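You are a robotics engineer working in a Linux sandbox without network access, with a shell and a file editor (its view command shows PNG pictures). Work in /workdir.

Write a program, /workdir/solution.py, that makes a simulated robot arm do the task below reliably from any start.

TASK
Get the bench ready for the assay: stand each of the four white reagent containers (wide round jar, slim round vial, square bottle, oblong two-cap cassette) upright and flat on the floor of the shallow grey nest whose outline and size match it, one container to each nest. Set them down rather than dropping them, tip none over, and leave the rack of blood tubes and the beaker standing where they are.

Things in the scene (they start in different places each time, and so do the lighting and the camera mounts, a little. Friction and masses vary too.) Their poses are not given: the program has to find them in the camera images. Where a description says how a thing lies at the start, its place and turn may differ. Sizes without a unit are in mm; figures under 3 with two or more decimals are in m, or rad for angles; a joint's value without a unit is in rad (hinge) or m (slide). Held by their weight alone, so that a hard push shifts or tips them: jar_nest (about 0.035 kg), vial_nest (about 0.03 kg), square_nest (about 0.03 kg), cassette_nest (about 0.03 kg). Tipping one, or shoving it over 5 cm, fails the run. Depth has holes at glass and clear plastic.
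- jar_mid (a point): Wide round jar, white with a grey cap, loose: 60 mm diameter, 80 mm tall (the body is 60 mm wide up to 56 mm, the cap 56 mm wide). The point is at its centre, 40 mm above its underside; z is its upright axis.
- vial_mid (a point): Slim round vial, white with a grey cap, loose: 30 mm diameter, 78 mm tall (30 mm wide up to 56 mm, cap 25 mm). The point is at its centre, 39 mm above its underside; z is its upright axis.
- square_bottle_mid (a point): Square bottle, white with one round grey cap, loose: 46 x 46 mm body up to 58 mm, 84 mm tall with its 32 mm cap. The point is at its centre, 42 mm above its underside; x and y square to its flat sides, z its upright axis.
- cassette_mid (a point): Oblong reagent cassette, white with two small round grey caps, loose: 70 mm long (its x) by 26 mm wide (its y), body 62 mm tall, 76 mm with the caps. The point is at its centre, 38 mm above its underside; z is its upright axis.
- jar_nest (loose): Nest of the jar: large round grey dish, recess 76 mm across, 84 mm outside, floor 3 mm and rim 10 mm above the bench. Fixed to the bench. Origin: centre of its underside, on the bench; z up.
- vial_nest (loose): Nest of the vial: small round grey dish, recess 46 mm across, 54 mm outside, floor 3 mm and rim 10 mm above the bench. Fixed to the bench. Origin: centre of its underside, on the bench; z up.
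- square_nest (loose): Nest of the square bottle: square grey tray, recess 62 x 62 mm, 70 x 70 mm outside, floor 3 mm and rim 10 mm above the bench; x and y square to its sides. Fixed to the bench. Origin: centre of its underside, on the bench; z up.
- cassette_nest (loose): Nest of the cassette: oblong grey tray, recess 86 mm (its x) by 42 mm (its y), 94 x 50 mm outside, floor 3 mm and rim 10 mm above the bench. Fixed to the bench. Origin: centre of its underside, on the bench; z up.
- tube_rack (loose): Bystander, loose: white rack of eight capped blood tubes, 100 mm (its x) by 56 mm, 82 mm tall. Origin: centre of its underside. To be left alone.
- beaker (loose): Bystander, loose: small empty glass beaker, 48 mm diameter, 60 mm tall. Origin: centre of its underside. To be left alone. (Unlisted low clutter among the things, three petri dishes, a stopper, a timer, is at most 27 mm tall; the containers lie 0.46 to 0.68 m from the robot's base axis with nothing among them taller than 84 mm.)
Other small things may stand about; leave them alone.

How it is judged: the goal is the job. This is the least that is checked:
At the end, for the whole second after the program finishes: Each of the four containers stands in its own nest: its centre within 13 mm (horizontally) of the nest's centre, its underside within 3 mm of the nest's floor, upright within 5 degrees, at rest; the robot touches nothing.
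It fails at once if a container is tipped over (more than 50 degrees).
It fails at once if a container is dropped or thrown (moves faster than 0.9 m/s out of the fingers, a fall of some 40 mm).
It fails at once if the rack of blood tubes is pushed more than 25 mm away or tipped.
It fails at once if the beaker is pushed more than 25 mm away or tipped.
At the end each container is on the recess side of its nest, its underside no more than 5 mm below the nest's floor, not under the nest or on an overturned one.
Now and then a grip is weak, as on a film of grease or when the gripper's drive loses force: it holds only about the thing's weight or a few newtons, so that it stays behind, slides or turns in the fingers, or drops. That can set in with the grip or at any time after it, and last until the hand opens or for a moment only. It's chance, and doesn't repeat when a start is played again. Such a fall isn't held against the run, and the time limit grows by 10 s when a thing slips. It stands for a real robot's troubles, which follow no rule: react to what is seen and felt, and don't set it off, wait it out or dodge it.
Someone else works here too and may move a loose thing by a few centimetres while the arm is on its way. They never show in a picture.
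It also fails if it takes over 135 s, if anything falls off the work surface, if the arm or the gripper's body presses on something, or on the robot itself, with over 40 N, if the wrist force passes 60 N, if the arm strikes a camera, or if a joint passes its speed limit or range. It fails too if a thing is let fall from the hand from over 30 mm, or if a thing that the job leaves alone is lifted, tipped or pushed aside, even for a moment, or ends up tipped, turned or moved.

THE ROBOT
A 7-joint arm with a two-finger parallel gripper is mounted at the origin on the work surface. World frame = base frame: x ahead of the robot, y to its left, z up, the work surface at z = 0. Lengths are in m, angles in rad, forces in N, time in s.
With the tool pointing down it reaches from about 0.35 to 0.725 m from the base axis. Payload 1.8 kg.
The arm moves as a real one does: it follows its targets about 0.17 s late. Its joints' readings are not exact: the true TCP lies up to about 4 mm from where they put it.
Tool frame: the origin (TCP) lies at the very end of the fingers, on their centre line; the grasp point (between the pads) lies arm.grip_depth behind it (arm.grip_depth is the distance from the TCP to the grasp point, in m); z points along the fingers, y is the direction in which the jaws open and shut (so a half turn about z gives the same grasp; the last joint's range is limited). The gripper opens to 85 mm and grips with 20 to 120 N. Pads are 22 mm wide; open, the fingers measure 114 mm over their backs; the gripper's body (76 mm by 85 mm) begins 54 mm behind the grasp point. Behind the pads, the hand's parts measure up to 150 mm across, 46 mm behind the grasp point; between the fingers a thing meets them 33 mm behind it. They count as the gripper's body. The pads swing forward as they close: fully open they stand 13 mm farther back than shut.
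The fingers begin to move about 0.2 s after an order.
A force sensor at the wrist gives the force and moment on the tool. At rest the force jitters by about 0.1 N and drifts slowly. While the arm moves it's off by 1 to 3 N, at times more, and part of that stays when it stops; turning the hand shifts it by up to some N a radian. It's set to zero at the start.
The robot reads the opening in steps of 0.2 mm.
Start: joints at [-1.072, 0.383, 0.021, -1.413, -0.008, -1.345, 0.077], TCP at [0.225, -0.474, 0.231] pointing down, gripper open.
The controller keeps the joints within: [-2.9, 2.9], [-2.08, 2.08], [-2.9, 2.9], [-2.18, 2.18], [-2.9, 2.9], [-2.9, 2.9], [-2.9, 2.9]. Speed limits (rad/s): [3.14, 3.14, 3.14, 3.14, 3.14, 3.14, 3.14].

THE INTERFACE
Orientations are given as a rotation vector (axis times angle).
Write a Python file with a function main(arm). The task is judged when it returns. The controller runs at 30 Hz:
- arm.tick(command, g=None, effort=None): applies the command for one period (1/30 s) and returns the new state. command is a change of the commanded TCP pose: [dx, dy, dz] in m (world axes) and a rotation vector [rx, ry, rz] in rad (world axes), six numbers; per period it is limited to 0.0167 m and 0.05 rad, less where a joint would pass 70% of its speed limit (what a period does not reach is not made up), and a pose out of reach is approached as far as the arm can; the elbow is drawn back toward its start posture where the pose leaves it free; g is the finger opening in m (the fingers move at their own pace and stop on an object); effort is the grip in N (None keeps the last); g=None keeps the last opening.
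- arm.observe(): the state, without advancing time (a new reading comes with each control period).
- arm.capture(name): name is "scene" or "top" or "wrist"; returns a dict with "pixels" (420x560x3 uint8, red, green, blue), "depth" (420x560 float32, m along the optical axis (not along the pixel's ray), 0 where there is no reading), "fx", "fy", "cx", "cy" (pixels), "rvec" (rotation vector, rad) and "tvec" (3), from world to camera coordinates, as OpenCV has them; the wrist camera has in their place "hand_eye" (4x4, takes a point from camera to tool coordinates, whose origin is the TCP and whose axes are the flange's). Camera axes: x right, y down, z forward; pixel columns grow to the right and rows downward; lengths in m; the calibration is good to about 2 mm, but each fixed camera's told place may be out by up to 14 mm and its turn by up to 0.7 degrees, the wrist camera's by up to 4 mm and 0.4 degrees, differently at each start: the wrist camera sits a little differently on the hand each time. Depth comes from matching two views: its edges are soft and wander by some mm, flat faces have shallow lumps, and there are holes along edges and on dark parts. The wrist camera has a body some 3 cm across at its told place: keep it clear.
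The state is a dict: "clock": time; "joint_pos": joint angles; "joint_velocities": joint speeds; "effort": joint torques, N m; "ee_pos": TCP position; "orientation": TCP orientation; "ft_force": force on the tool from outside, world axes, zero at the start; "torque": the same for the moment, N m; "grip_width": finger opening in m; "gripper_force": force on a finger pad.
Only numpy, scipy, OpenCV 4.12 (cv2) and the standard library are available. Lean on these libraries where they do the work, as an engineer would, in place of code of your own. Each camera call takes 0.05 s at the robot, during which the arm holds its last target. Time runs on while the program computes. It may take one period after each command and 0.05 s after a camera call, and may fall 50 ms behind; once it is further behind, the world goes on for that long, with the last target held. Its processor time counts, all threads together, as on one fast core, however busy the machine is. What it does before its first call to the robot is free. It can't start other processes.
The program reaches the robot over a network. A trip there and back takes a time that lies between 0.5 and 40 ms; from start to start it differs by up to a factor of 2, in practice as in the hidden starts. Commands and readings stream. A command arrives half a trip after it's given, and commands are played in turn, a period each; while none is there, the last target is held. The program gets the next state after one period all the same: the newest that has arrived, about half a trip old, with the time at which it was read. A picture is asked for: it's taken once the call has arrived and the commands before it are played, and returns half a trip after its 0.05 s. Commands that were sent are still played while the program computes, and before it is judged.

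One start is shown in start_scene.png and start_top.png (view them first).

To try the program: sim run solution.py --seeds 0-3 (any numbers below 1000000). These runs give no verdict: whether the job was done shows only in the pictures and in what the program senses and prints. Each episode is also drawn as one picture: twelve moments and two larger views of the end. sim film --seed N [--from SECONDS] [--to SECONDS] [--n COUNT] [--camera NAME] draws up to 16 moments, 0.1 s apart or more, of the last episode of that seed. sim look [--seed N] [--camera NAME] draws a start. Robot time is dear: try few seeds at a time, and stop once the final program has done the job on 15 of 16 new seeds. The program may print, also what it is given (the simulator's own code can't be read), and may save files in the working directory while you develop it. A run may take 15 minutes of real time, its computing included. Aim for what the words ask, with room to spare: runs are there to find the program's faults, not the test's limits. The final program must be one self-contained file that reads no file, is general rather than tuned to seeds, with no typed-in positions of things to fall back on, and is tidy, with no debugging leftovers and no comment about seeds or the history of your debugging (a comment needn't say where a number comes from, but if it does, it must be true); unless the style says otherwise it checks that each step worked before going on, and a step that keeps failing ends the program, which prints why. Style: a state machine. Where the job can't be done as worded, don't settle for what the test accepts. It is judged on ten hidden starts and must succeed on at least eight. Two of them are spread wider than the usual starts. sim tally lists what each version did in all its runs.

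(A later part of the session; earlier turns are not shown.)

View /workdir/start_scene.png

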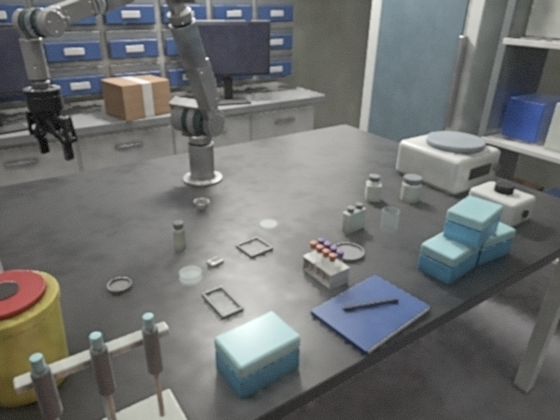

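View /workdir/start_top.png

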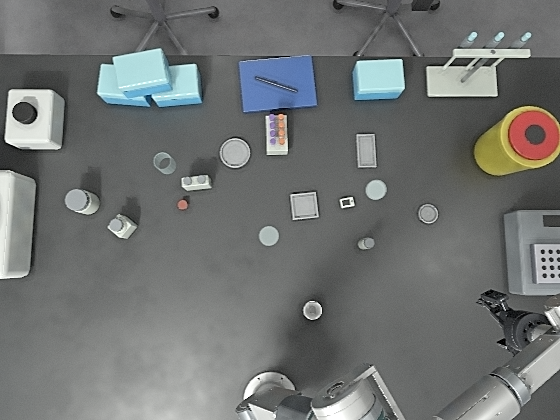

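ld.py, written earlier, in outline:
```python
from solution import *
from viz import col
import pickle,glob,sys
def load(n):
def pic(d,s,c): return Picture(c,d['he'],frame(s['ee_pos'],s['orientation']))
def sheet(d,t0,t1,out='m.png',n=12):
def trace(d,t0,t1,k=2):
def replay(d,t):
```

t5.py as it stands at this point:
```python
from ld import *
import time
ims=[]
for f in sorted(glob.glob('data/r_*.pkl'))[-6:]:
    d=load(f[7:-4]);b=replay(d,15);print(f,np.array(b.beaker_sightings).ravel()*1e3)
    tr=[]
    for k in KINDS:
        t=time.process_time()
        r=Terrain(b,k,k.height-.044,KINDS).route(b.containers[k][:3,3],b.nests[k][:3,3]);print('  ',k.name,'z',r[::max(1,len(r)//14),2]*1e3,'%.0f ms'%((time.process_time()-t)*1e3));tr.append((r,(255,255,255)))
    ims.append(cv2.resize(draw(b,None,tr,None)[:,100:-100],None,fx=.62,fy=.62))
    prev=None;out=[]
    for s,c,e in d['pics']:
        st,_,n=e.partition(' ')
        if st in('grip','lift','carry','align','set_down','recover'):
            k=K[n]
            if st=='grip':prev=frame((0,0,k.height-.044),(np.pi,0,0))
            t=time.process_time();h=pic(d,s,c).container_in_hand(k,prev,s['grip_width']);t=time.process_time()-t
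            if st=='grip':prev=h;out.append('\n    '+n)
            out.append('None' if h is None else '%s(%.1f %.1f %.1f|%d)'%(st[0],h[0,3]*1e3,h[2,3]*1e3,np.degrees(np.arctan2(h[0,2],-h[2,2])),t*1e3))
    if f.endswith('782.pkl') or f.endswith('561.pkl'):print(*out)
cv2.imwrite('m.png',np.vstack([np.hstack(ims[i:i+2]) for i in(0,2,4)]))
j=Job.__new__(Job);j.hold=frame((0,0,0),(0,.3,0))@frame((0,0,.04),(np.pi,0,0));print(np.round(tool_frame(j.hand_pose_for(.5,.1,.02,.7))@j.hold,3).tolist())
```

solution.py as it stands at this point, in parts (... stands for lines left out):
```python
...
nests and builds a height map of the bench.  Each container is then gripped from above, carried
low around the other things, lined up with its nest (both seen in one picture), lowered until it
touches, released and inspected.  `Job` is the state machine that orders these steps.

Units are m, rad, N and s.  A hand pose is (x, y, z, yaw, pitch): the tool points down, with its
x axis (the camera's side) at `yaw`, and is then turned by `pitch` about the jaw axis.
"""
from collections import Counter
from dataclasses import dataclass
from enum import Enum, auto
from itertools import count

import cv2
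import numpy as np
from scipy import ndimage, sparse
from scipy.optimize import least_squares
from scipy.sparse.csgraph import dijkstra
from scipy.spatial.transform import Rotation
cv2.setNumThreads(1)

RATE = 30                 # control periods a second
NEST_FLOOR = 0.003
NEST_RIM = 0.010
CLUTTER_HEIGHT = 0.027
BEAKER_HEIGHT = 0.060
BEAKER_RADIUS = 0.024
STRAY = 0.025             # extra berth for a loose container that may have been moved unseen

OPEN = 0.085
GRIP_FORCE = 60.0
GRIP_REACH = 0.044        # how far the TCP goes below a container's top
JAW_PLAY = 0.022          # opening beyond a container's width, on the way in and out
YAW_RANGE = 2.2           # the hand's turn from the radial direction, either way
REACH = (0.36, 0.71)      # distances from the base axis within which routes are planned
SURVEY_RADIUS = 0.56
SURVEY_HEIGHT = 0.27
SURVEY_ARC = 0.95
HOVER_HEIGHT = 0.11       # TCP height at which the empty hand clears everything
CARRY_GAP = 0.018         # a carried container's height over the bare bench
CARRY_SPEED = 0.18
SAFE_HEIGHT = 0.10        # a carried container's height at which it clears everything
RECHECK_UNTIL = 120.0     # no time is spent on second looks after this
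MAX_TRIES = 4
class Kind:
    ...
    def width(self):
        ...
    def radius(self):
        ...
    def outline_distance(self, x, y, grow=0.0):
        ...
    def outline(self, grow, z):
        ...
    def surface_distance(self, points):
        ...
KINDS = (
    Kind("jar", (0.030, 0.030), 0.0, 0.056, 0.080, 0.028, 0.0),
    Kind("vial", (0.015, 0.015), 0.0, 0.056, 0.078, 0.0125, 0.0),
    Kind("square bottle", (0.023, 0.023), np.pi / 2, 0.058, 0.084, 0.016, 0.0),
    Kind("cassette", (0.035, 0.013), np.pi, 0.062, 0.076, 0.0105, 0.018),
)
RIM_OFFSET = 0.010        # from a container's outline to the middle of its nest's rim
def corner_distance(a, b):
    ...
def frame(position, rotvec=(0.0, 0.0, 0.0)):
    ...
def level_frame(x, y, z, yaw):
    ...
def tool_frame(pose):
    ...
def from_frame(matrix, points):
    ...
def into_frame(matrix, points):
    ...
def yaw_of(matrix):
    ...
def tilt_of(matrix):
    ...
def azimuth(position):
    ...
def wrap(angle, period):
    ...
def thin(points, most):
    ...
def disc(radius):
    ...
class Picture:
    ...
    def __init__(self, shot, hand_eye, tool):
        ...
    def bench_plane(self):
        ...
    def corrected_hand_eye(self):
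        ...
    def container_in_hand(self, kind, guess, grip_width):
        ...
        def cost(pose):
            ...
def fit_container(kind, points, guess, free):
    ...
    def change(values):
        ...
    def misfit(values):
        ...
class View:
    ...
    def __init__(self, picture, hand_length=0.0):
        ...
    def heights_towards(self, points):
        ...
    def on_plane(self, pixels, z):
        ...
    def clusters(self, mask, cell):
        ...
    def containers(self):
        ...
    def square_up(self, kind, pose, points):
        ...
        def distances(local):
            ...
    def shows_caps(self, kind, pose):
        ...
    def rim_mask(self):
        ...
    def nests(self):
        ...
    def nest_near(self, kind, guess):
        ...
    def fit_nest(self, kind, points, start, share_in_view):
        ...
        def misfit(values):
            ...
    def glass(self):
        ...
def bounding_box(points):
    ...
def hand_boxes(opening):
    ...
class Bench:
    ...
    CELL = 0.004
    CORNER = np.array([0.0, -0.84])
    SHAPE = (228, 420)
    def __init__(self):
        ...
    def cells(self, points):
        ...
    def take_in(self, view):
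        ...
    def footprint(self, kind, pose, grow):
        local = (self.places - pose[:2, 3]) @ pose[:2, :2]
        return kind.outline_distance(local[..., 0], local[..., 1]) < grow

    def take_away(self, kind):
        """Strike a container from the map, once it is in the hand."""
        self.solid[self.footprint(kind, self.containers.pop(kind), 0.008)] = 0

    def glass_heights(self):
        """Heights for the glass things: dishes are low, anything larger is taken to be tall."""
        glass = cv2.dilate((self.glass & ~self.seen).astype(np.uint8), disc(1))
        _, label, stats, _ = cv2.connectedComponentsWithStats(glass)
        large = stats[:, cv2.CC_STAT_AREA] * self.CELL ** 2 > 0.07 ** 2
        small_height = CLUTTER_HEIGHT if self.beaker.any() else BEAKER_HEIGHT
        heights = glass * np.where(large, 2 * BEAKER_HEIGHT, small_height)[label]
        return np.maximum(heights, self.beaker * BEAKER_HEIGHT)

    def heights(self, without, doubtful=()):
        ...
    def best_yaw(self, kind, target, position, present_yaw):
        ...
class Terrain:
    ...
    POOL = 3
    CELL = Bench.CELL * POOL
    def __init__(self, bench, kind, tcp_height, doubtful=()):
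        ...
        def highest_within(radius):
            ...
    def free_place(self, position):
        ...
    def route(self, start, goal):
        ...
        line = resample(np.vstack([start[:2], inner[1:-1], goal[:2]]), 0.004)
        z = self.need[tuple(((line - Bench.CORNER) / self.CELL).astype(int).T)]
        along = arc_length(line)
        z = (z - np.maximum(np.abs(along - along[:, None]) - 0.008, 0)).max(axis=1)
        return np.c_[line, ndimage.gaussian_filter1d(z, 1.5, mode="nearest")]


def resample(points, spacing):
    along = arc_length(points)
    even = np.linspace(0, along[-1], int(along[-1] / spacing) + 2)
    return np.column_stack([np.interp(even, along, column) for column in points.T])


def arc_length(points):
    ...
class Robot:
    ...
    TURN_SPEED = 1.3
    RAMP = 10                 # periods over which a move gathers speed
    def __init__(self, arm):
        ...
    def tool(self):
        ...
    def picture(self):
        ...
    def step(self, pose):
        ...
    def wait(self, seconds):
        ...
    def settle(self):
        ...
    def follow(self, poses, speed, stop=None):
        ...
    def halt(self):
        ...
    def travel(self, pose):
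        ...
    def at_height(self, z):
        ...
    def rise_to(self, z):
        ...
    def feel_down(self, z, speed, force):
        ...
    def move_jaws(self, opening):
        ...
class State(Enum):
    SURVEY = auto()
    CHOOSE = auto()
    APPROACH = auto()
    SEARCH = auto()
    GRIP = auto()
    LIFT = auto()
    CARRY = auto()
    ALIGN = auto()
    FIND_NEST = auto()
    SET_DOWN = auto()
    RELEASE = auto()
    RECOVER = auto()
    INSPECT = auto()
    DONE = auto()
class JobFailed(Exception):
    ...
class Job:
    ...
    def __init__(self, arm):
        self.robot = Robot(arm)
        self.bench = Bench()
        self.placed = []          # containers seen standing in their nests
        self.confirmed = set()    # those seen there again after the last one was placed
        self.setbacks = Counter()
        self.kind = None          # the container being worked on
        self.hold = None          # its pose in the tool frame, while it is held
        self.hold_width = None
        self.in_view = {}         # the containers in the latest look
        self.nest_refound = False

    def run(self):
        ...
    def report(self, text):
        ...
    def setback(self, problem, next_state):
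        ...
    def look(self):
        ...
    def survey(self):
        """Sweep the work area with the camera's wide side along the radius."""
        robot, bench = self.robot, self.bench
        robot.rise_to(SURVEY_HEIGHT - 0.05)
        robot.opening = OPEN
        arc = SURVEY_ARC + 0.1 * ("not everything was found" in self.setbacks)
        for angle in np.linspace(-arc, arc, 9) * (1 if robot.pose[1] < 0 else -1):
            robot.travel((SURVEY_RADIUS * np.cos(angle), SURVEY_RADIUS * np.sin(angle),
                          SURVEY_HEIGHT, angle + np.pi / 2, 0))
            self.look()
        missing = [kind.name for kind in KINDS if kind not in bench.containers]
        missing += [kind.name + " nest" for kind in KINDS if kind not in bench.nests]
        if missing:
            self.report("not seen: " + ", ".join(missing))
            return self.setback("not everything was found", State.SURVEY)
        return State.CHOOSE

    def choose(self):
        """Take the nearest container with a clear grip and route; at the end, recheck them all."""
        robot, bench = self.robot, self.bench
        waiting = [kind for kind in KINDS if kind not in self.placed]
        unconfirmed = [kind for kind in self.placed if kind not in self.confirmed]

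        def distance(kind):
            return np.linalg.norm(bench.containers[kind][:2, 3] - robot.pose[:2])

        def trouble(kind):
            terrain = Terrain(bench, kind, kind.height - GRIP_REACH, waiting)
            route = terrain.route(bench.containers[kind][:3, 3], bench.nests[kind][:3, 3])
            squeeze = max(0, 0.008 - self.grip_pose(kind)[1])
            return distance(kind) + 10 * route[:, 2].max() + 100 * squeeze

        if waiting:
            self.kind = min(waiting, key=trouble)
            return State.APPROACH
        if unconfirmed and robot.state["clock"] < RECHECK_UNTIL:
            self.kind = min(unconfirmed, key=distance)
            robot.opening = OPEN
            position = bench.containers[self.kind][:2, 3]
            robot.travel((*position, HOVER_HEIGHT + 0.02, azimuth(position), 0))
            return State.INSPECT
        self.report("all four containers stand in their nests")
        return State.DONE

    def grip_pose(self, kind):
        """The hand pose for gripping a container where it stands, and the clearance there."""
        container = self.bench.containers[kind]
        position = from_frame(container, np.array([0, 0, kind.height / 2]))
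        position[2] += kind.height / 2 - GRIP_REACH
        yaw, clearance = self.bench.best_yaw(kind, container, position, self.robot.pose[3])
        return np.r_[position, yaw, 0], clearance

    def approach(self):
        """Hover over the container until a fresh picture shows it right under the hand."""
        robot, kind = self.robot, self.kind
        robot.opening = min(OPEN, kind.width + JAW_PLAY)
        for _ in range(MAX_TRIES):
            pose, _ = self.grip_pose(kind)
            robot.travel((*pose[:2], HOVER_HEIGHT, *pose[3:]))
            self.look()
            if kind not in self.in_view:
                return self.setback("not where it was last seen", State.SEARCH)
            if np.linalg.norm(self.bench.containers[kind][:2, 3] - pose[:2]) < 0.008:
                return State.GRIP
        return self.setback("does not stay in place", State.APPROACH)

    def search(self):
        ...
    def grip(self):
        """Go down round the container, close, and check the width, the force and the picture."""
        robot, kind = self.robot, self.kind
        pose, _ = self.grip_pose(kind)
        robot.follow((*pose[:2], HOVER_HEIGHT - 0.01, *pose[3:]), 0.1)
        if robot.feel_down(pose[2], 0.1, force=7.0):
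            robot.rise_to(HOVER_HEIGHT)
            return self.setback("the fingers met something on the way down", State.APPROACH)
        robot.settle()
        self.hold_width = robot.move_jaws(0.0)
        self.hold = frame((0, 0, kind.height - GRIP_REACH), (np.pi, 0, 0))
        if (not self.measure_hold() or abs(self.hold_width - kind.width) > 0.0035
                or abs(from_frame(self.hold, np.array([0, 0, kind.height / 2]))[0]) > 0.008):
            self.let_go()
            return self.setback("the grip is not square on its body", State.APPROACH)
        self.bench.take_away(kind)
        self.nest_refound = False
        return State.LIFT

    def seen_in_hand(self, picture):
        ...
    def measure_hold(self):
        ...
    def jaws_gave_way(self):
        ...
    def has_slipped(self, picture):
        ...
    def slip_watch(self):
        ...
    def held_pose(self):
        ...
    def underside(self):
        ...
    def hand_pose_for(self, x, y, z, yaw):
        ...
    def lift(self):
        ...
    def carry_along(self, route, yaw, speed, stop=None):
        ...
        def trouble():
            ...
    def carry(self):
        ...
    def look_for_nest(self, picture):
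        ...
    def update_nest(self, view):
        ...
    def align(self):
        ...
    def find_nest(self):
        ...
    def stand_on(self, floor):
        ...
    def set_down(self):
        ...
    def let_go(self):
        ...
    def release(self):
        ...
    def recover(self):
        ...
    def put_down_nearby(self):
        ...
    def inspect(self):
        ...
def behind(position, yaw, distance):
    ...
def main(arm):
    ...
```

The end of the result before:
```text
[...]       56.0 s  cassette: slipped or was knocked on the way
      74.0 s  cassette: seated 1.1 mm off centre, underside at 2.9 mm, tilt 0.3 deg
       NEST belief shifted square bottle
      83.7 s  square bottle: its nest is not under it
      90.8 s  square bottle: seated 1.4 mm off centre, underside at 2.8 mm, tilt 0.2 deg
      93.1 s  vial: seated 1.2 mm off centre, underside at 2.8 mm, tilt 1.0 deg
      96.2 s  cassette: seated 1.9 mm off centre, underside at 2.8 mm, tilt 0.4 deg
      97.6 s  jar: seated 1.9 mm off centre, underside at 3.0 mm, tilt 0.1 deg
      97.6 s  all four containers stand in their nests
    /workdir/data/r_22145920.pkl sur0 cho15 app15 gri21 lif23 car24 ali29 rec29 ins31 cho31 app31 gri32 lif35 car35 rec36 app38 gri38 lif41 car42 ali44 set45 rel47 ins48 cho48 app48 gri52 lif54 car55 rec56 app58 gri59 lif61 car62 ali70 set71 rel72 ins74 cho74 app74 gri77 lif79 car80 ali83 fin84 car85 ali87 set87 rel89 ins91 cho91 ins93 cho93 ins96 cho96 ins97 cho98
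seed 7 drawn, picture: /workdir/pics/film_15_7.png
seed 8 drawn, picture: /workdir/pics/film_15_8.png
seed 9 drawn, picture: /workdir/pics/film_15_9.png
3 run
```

```bash
cd /workdir; python3 -c "
from ld import *
d=load(22146114);trace(d,57,60,2);sheet(d,57,63.2,n=6)
L=d['log'];f=np.array([np.linalg.norm(s['ft_force']) for s,_,_ in L]);i=f.argmax();print(L[i][0]['clock'],f[i]);t=L[i][0]['clock'];trace(d,t-.6,t+.6,2)
"
```

View /workdir/m.png

View /workdir/pics/film_15_7.png

```text
57.03 [ 342.7 -356.7   40.5] r495 w68.0 gf0.0 [ 0.7  0.  -0.2] [ -36.   32.   -8. -100.    6.  -48.   14.] [0. 0. 0.]
57.10 [ 342.7 -356.7   40.1] r495 w68.0 gf0.0 [ 0.7 -0.  -0.2] [ -36.   32.   -8. -100.    5.  -48.   14.] [0. 0. 0.]
57.17 [ 342.7 -356.6   39.8] r495 w68.0 gf0.0 [ 0.6 -0.3 -0.2] [ -36.   32.   -8. -100.    5.  -48.   14.] [0. 0. 0.]
57.23 [ 342.6 -356.6   39.6] r495 w68.0 gf0.0 [ 0.7 -0.1 -0.2] [ -36.   32.   -8. -100.    5.  -48.   15.] [0. 0. 0.]
57.30 [ 342.6 -356.5   39.3] r494 w59.8 gf0.0 [ 0.7 -0.  -0.3] [ -36.   32.   -7. -101.    5.  -48.   15.] [0. 0. 0.]
57.37 [ 342.5 -356.4   39. ] r494 w49.9 gf0.0 [ 0.7 -0.  -0.2] [ -37.   32.   -7. -101.    5.  -48.   15.] [0. 0. 0.]
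57.43 [ 342.1 -357.1   39.4] r494 w44.6 gf67.5 [ 1.  -0.2  4.1] [ -37.   32.   -7. -101.    5.  -48.   15.] [0. 0. 0.]
57.50 [ 342.1 -357.1   39.4] r495 w44.6 gf67.5 [ 0.8 -0.4  5.3] [ -37.   32.   -7. -101.    5.  -48.   15.] [0. 0. 0.]
57.62 [ 342.1 -357.1   39.5] r494 w44.6 gf67.2 [ 0.7 -0.3  3.3] [ -37.   32.   -7. -101.    5.  -48.   15.] [0.  0.  0.2]
57.68 [ 342.1 -357.1   39.5] r494 w44.6 gf67.2 [ 0.7 -0.7  2.1] [ -37.   32.   -7. -101.    5.  -48.   15.] [0.  0.  0.7]
57.75 [ 342.2 -356.8   39.5] r494 w44.6 gf66.9 [ 0.5 -0.6 -0.1] [ -37.   32.   -7. -101.    5.  -48.   15.] [0.  0.  1.2]
57.82 [ 343.2 -355.1   39.9] r494 w44.6 gf66.6 [ 0.9  0.1 -2.4] [ -37.   31.   -7. -101.    5.  -48.   15.] [0.  0.  1.7]
57.88 [ 343.  -354.3   41.8] r493 w44.6 gf66.6 [ 1.2 -0.8 -1.9] [ -37.   31.   -7. -101.    5.  -49.   15.] [0.  0.  1.7]
57.95 [ 342.8 -353.3   44.2] r492 w44.6 gf66.6 [ 0.9 -0.5 -2.3] [ -37.   31.   -6. -101.    4.  -49.   15.] [0.  0.  1.5]
58.02 [ 342.1 -352.3   47.1] r491 w44.6 gf66.6 [ 0.9 -0.  -2.1] [ -37.   31.   -6. -101.    4.  -49.   15.] [0. 0. 1.]
58.08 [ 342.1 -352.3   50.4] r491 w44.6 gf66.6 [ 0.9  0.6 -2.4] [ -37.   30.   -6. -100.    4.  -50.   16.] [0.  0.  0.5]
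58.15 [ 342.1 -354.2   53.3] r492 w44.6 gf66.6 [ 0.3  0.3 -1.7] [ -37.   30.   -6. -100.    4.  -50.   16.] [0. 0. 0.]
58.22 [ 342.4 -355.4   55.1] r493 w44.6 gf66.6 [ 0.7  0.3 -2.1] [ -37.   30.   -6. -100.    4.  -50.   16.] [0. 0. 0.]
58.28 [ 342.4 -356.    56. ] r494 w44.6 gf66.6 [ 0.7 -0.3 -2.4] [ -37.   30.   -6. -100.    4.  -50.   16.] [0. 0. 0.]
58.40 [ 342.4 -356.3   56.6] r494 w45.1 gf49.4 [ 0.7  0.1 -2.1] [ -38.   30.   -6. -100.    4.  -50.   16.] [-0.5  0.3 -0. ]
58.47 [ 342.4 -356.4   56.9] r494 w45.6 gf14.8 [ 0.7  0.3 -1.7] [ -38.   30.   -6. -100.    4.  -50.   16.] [ 0.6  0.5 -0.2]
58.53 [ 342.6 -356.9   57.7] r495 w45.6 gf7.0 [ 0.5  0.2 -0.9] [ -38.   30.   -6. -100.    4.  -50.   16.] [0. 0. 0.]
58.60 [ 342.5 -357.1   58.5] r495 w37.6 gf6.8 [0.2 0.3 6.3] [ -38.   30.   -6. -100.    3.  -50.   16.] [0. 0. 0.]
58.67 [ 343.2 -358.1   60.6] r496 w33.9 gf10.7 [ 1.   0.8 12.8] [ -38.   29.   -6. -100.    3.  -50.   16.] [0. 0. 0.]
58.73 [ 343.4 -358.7   61.9] r497 w31.7 gf12.6 [ 0.8  0.2 14. ] [ -38.   29.   -6. -100.    3.  -50.   16.] [0. 0. 0.]
58.85 [ 343.5 -358.8   62. ] r497 w31.7 gf12.9 [ 0.3  0.7 12.4] [ -38.   29.   -5. -100.    3.  -50.   16.] [0. 0. 0.]
58.92 [ 343.5 -358.8   62. ] r497 w31.7 gf12.9 [ 0.1  0.9 12.3] [ -38.   29.   -5. -100.    3.  -50.   16.] [0. 0. 0.]
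58.98 [ 343.5 -358.9   62. ] r497 w31.7 gf12.9 [ 0.1  1.  12.2] [ -38.   29.   -5. -100.    3.  -50.   16.] [0. 0. 0.]
59.05 [ 345.  -357.7   60.3] r497 w40.1 gf0.0 [ 1.7 -0.  -2.4] [ -38.   29.   -5. -100.    3.  -50.   16.] [0. 0. 0.]
59.12 [ 343.2 -358.2   60.4] r496 w49.9 gf0.0 [-0.3 -1.2 -0. ] [ -38.   29.   -5. -100.    3.  -50.   16.] [0. 0. 0.]
59.18 [ 343.4 -356.2   59.6] r495 w59.8 gf0.0 [ 1.   0.4 -0.7] [ -38.   29.   -5. -100.    3.  -50.   16.] [0. 0. 0.]
59.25 [ 342.5 -356.1   59.4] r494 w67.6 gf0.0 [ 0.7 -0.   0.4] [ -38.   29.   -5. -100.    3.  -50.   16.] [0. 0. 0.]
59.32 [ 342.3 -355.9   58.8] r494 w68.0 gf0.0 [ 0.5 -0.3 -0.1] [ -38.   29.   -5. -100.    3.  -50.   16.] [0. 0. 0.]
59.38 [ 342.2 -355.7   58.4] r494 w68.0 gf0.0 [ 0.7 -0.   0.1] [ -38.   29.   -5. -100.    3.  -50.   16.] [0. 0. 0.]
59.45 [ 342.1 -355.5   58. ] r493 w68.0 gf0.0 [ 0.8 -0.1 -0.3] [ -38.   29.   -5. -101.    3.  -50.   16.] [0. 0. 1.]
59.52 [ 342.1 -355.5   57.9] r493 w68.0 gf0.0 [ 0.7 -0.1 -0.1] [ -38.   29.   -5. -101.    3.  -50.   16.] [0.  0.  1.9]
59.58 [ 341.9 -355.4   57.9] r493 w68.0 gf0.0 [ 0.7 -0.1 -0.4] [ -38.   29.   -5. -101.    3.  -50.   16.] [0.  0.  2.9]
59.65 [ 341.2 -354.6   58.9] r492 w68.0 gf0.0 [ 1.4  0.4 -0.3] [ -39.   29.   -4. -101.    3.  -51.   16.] [0.  0.  3.9]
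59.72 [ 339.3 -353.    63.3] r490 w68.0 gf0.0 [ 1.1  0.7 -0.5] [ -39.   29.   -4. -100.    3.  -52.   17.] [0.  0.  4.8]
59.78 [ 339.3 -353.1   70.4] r490 w68.0 gf0.0 [ 0.3  0.7 -0.3] [ -39.   28.   -4. -100.    3.  -53.   17.] [0.  0.  4.3]
59.85 [ 340.3 -354.2   79.4] r491 w68.0 gf0.0 [-0.   0.1 -0.1] [-39.  27.  -4. -99.   2. -54.  17.] [0.  0.  3.4]
59.92 [ 341.2 -354.9   88.2] r492 w68.0 gf0.0 [ 0.3 -0.1  0.5] [-39.  27.  -4. -99.   2. -55.  17.] [0.  0.  2.4]
59.98 [ 341.6 -355.2   95.8] r493 w68.0 gf0.0 [0.7 0.2 0.8] [-39.  26.  -4. -98.   2. -56.  17.] [0.  0.  1.4]
57.4 20.053520431130323
56.83 [ 342.7 -356.6   43.8] r495 w68.0 gf0.0 [ 1.  -0.2 -0.6] [ -36.   32.   -9. -100.    6.  -49.   14.] [0. 0. 0.]
56.90 [ 342.7 -356.6   41.9] r495 w68.0 gf0.0 [ 0.6 -0.3 -0.4] [ -36.   32.   -8. -100.    6.  -49.   14.] [0. 0. 0.]
56.97 [ 342.7 -356.6   40.9] r495 w68.0 gf0.0 [ 0.7  0.  -0.5] [ -36.   32.   -8. -100.    6.  -48.   14.] [0. 0. 0.]
57.03 [ 342.7 -356.7   40.5] r495 w68.0 gf0.0 [ 0.7  0.  -0.2] [ -36.   32.   -8. -100.    6.  -48.   14.] [0. 0. 0.]
57.10 [ 342.7 -356.7   40.1] r495 w68.0 gf0.0 [ 0.7 -0.  -0.2] [ -36.   32.   -8. -100.    5.  -48.   14.] [0. 0. 0.]
57.17 [ 342.7 -356.6   39.8] r495 w68.0 gf0.0 [ 0.6 -0.3 -0.2] [ -36.   32.   -8. -100.    5.  -48.   14.] [0. 0. 0.]
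57.23 [ 342.6 -356.6   39.6] r495 w68.0 gf0.0 [ 0.7 -0.1 -0.2] [ -36.   32.   -8. -100.    5.  -48.   15.] [0. 0. 0.]
57.30 [ 342.6 -356.5   39.3] r494 w59.8 gf0.0 [ 0.7 -0.  -0.3] [ -36.   32.   -7. -101.    5.  -48.   15.] [0. 0. 0.]
57.37 [ 342.5 -356.4   39. ] r494 w49.9 gf0.0 [ 0.7 -0.  -0.2] [ -37.   32.   -7. -101.    5.  -48.   15.] [0. 0. 0.]
57.43 [ 342.1 -357.1   39.4] r494 w44.6 gf67.5 [ 1.  -0.2  4.1] [ -37.   32.   -7. -101.    5.  -48.   15.] [0. 0. 0.]
57.50 [ 342.1 -357.1   39.4] r495 w44.6 gf67.5 [ 0.8 -0.4  5.3] [ -37.   32.   -7. -101.    5.  -48.   15.] [0. 0. 0.]
57.62 [ 342.1 -357.1   39.5] r494 w44.6 gf67.2 [ 0.7 -0.3  3.3] [ -37.   32.   -7. -101.    5.  -48.   15.] [0.  0.  0.2]
57.68 [ 342.1 -357.1   39.5] r494 w44.6 gf67.2 [ 0.7 -0.7  2.1] [ -37.   32.   -7. -101.    5.  -48.   15.] [0.  0.  0.7]
57.75 [ 342.2 -356.8   39.5] r494 w44.6 gf66.9 [ 0.5 -0.6 -0.1] [ -37.   32.   -7. -101.    5.  -48.   15.] [0.  0.  1.2]
57.82 [ 343.2 -355.1   39.9] r494 w44.6 gf66.6 [ 0.9  0.1 -2.4] [ -37.   31.   -7. -101.    5.  -48.   15.] [0.  0.  1.7]
57.88 [ 343.  -354.3   41.8] r493 w44.6 gf66.6 [ 1.2 -0.8 -1.9] [ -37.   31.   -7. -101.    5.  -49.   15.] [0.  0.  1.7]
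57.95 [ 342.8 -353.3   44.2] r492 w44.6 gf66.6 [ 0.9 -0.5 -2.3] [ -37.   31.   -6. -101.    4.  -49.   15.] [0.  0.  1.5]
```

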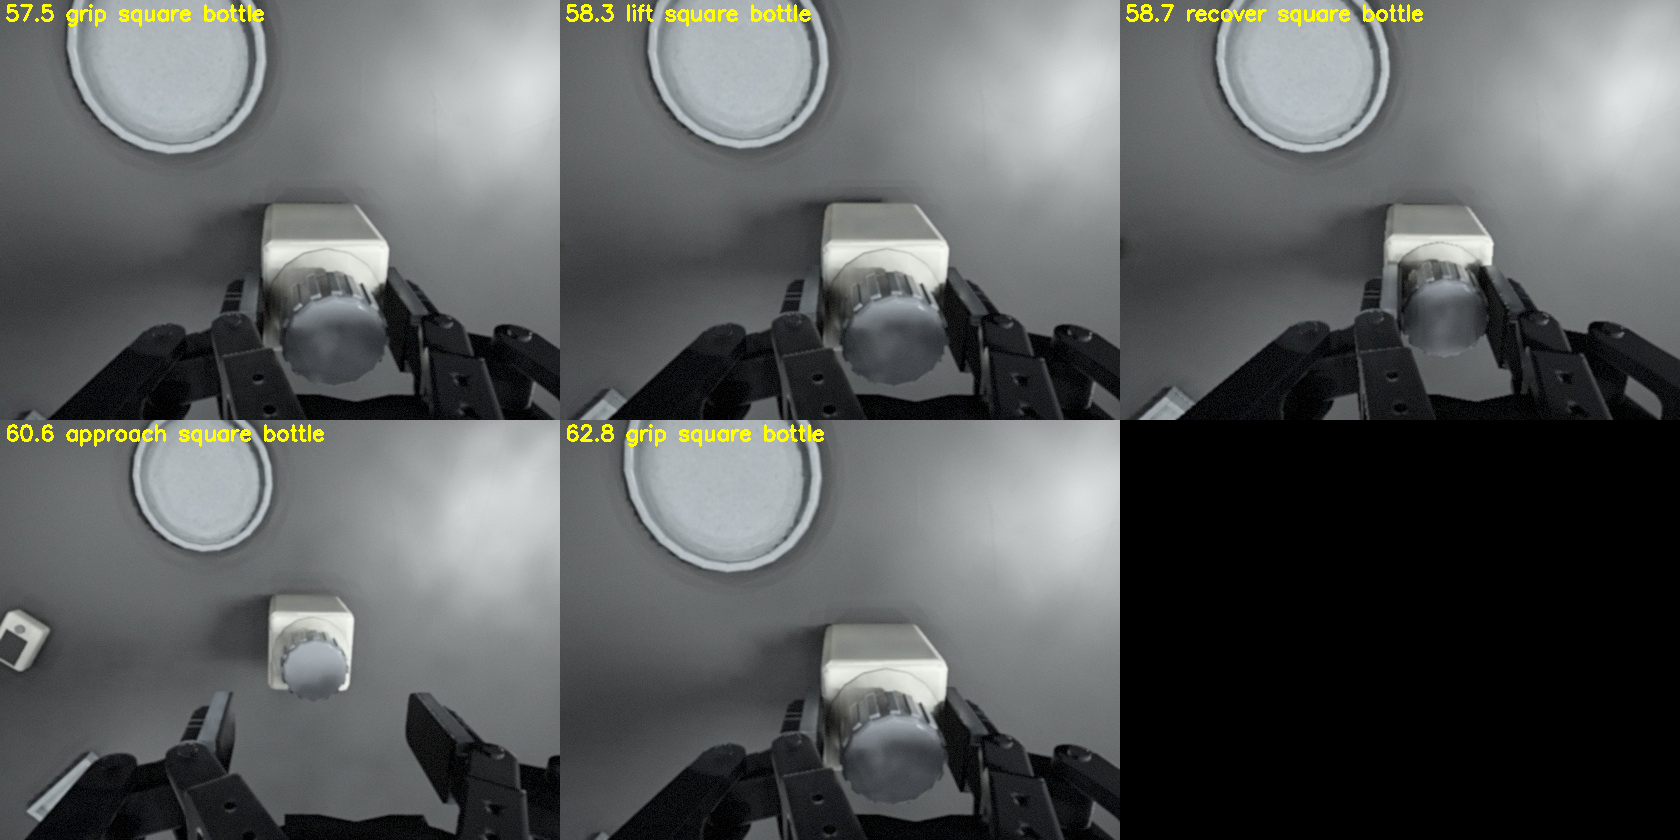

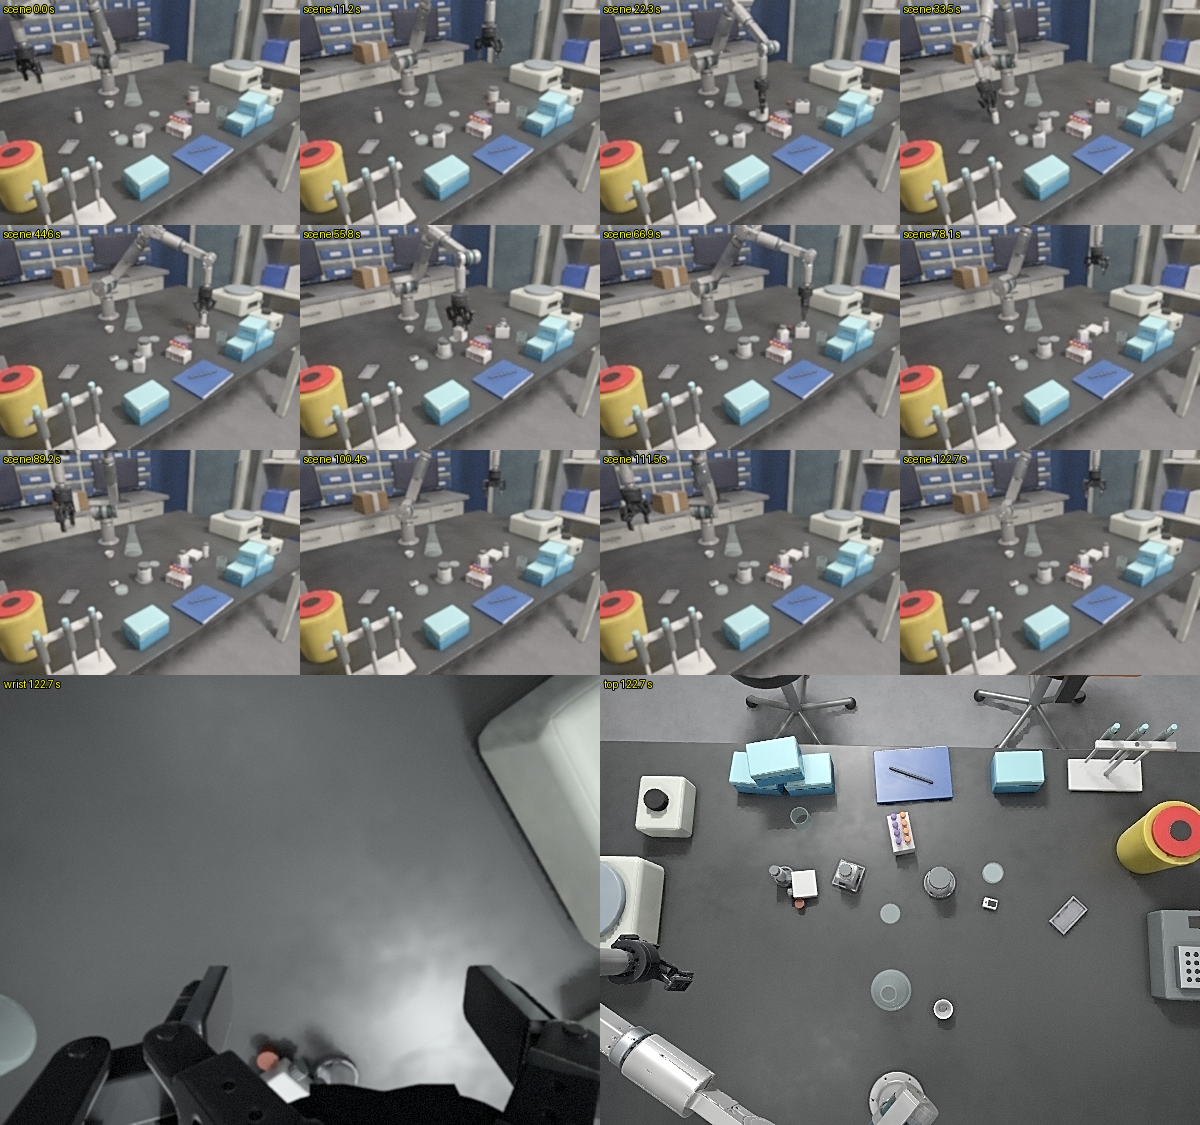

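```bash
cd /workdir; python3 - <<'E'
s=open('solution.py').read()
def rep(a,b):
    global s
    assert s.count(a)==1,(s.count(a),a)
    s=s.replace(a,b)
def between(a,b,new):
    global s
    assert s.count(a)==1,a
    i=s.index(a);j=s.index(b,i);s=s[:i]+new+s[j:]
rep("from collections import Counter\n","from collections import Counter\nfrom copy import copy\n")
rep("from itertools import count\n","from functools import cache\nfrom itertools import count, permutations\n")
rep("np.where(large, 2 * BEAKER_HEIGHT,","np.where(large, TALL_GLASS,")
rep("BEAKER_RADIUS = 0.024\n","BEAKER_RADIUS = 0.024\nTALL_GLASS = 0.16         # height assumed for glass that is neither a dish nor the beaker\n")
rep('''    def glass_heights(self):''','''    def with_placed(self, kinds):
        """The bench as it will be once these containers stand in their nests."""
        later = copy(self)
        later.solid, later.containers = self.solid.copy(), dict(self.containers)
        for kind in kinds:
            later.take_away(kind)
            later.containers[kind] = self.nests[kind]
            later.solid[later.footprint(kind, self.nests[kind], 0)] = kind.height
        return later

    def glass_heights(self):''')
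rep('''def resample(points, spacing):''','''def best_order(bench, waiting, start):
    """The order of work that least needs high carrying, tight grips and empty travel."""
    @cache
    def trouble(kind, done):
        later = bench.with_placed(done)
        tcp_height = kind.height - GRIP_REACH
        ends = later.containers[kind], later.nests[kind]
        route = Terrain(later, kind, tcp_height, set(waiting) - done).route(
            ends[0][:3, 3], ends[1][:3, 3])
        exposure = np.sum(route[1:, 2] * np.diff(arc_length(route)))
        room = min(later.best_yaw(kind, end, np.r_[end[:2, 3], tcp_height], 0.0)[1] for end in ends)
        return 200 * exposure + 10 * route[:, 2].max() + 200 * max(0, 0.008 - room)

    def cost(order):
        origins = [start[:2]] + [bench.nests[kind][:2, 3] for kind in order]
        return sum(trouble(kind, frozenset(order[:n]))
                   + 0.5 * np.linalg.norm(bench.containers[kind][:2, 3] - origins[n])
                   for n, kind in enumerate(order))

    return min(permutations(waiting), key=cost)


def resample(points, spacing):''')
between("        def trouble(kind):\n            terrain","        if waiting:","")
rep("self.kind = min(waiting, key=trouble)","self.kind = best_order(bench, waiting, robot.pose)[0]")
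rep('"""Take the nearest container with a clear grip and route; at the end, recheck them all."""','"""Pick the next container; when all are placed, take a second look at each."""')
rep('''        """The hand pose for gripping a container where it stands, and the clearance there."""''','''        """The hand pose for gripping a container where it stands."""''')
rep('''        yaw, clearance = self.bench.best_yaw(kind, container, position, self.robot.pose[3])
        return np.r_[position, yaw, 0], clearance''','''        yaw, _ = self.bench.best_yaw(kind, container, position, self.robot.pose[3])
        return np.r_[position, yaw, 0]''')
s=s.replace("pose, _ = self.grip_pose(kind)","pose = self.grip_pose(kind)")
rep('self.report("not seen: " + ", ".join(missing))','self.report("not seen standing on the bench: " + ", ".join(missing))')
rep('''        arc = SURVEY_ARC + 0.1 * ("not everything was found" in self.setbacks)
''','''        arc = SURVEY_ARC + 0.12 * (self.surveys % 2)       # a repeat looks from other places
        self.surveys += 1
''')
rep("        self.setbacks = Counter()\n","        self.setbacks = Counter()\n        self.surveys = 0\n")
# footprint on a local window only
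open('solution.py','w').write(s)
E
cat > t6.py <<'E'
from ld import *
import time
for f in sorted(glob.glob('data/r_*.pkl')):
    d=load(f[7:-4]);b=replay(d,14.4)
    t=time.process_time();o=best_order(b,list(KINDS),np.array([.33,.45]));print(f,'%.2fs'%(time.process_time()-t),end=' ')
    for n,k in enumerate(o):
        l=b.with_placed(o[:n]);r=Terrain(l,k,k.height-.044,o[n:]).route(l.containers[k][:3,3],l.nests[k][:3,3])
        print('| %s max %.0f hi %.0fmm room %.0f %.0f'%(k.name[:4],r[:,2].max()*1e3,(r[:,2]>.04).sum()*4,*[l.best_yaw(k,e,np.r_[e[:2,3],k.height-.044],0)[1]*1e3 for e in(l.containers[k],l.nests[k])]),end=' ')
    print()
E
OMP_NUM_THREADS=1 python3 t6.py
```

```text
data/r_22075334.pkl 1.51s | squa max 32 hi 0mm room 25 25 | cass max 18 hi 0mm room 25 25 | jar max 25 hi 0mm room 25 25 | vial max 36 hi 0mm room 25 25 
data/r_22077449.pkl 1.57s | vial max 18 hi 0mm room 25 25 | squa max 39 hi 0mm room 25 25 | jar max 31 hi 0mm room 25 25 | cass max 18 hi 0mm room 25 25 
data/r_22078805.pkl 1.57s | cass max 66 hi 136mm room 25 25 | vial max 18 hi 0mm room 25 25 | jar max 57 hi 28mm room 25 25 | squa max 39 hi 0mm room 25 25 
data/r_22080782.pkl 1.53s | vial max 18 hi 0mm room 25 25 | squa max 39 hi 0mm room 25 25 | cass max 39 hi 0mm room 25 25 | jar max 18 hi 0mm room 25 25 
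data/r_22088828.pkl 1.64s | vial max 18 hi 0mm room 25 25 | squa max 18 hi 0mm room 25 25 | jar max 18 hi 0mm room 25 25 | cass max 18 hi 0mm room 25 25 
data/r_22093561.pkl 1.59s | cass max 39 hi 0mm room 25 25 | squa max 39 hi 0mm room 25 25 | vial max 39 hi 0mm room 25 25 | jar max 39 hi 0mm room 25 25 
data/r_22145168.pkl 1.45s | cass max 39 hi 0mm room 25 25 | vial max 18 hi 0mm room 25 25 | squa max 18 hi 0mm room 25 25 | jar max 39 hi 0mm room 25 25 
data/r_22145920.pkl 1.57s | jar max 18 hi 0mm room 25 25 | squa max 55 hi 92mm room 25 25 | cass max 33 hi 0mm room 25 25 | vial max 18 hi 0mm room 25 25 
data/r_22146114.pkl 1.56s | jar max 58 hi 100mm room 25 25 | squa max 18 hi 0mm room 25 25 | vial max 18 hi 0mm room 25 25 | cass max 18 hi 0mm room 25 25
```

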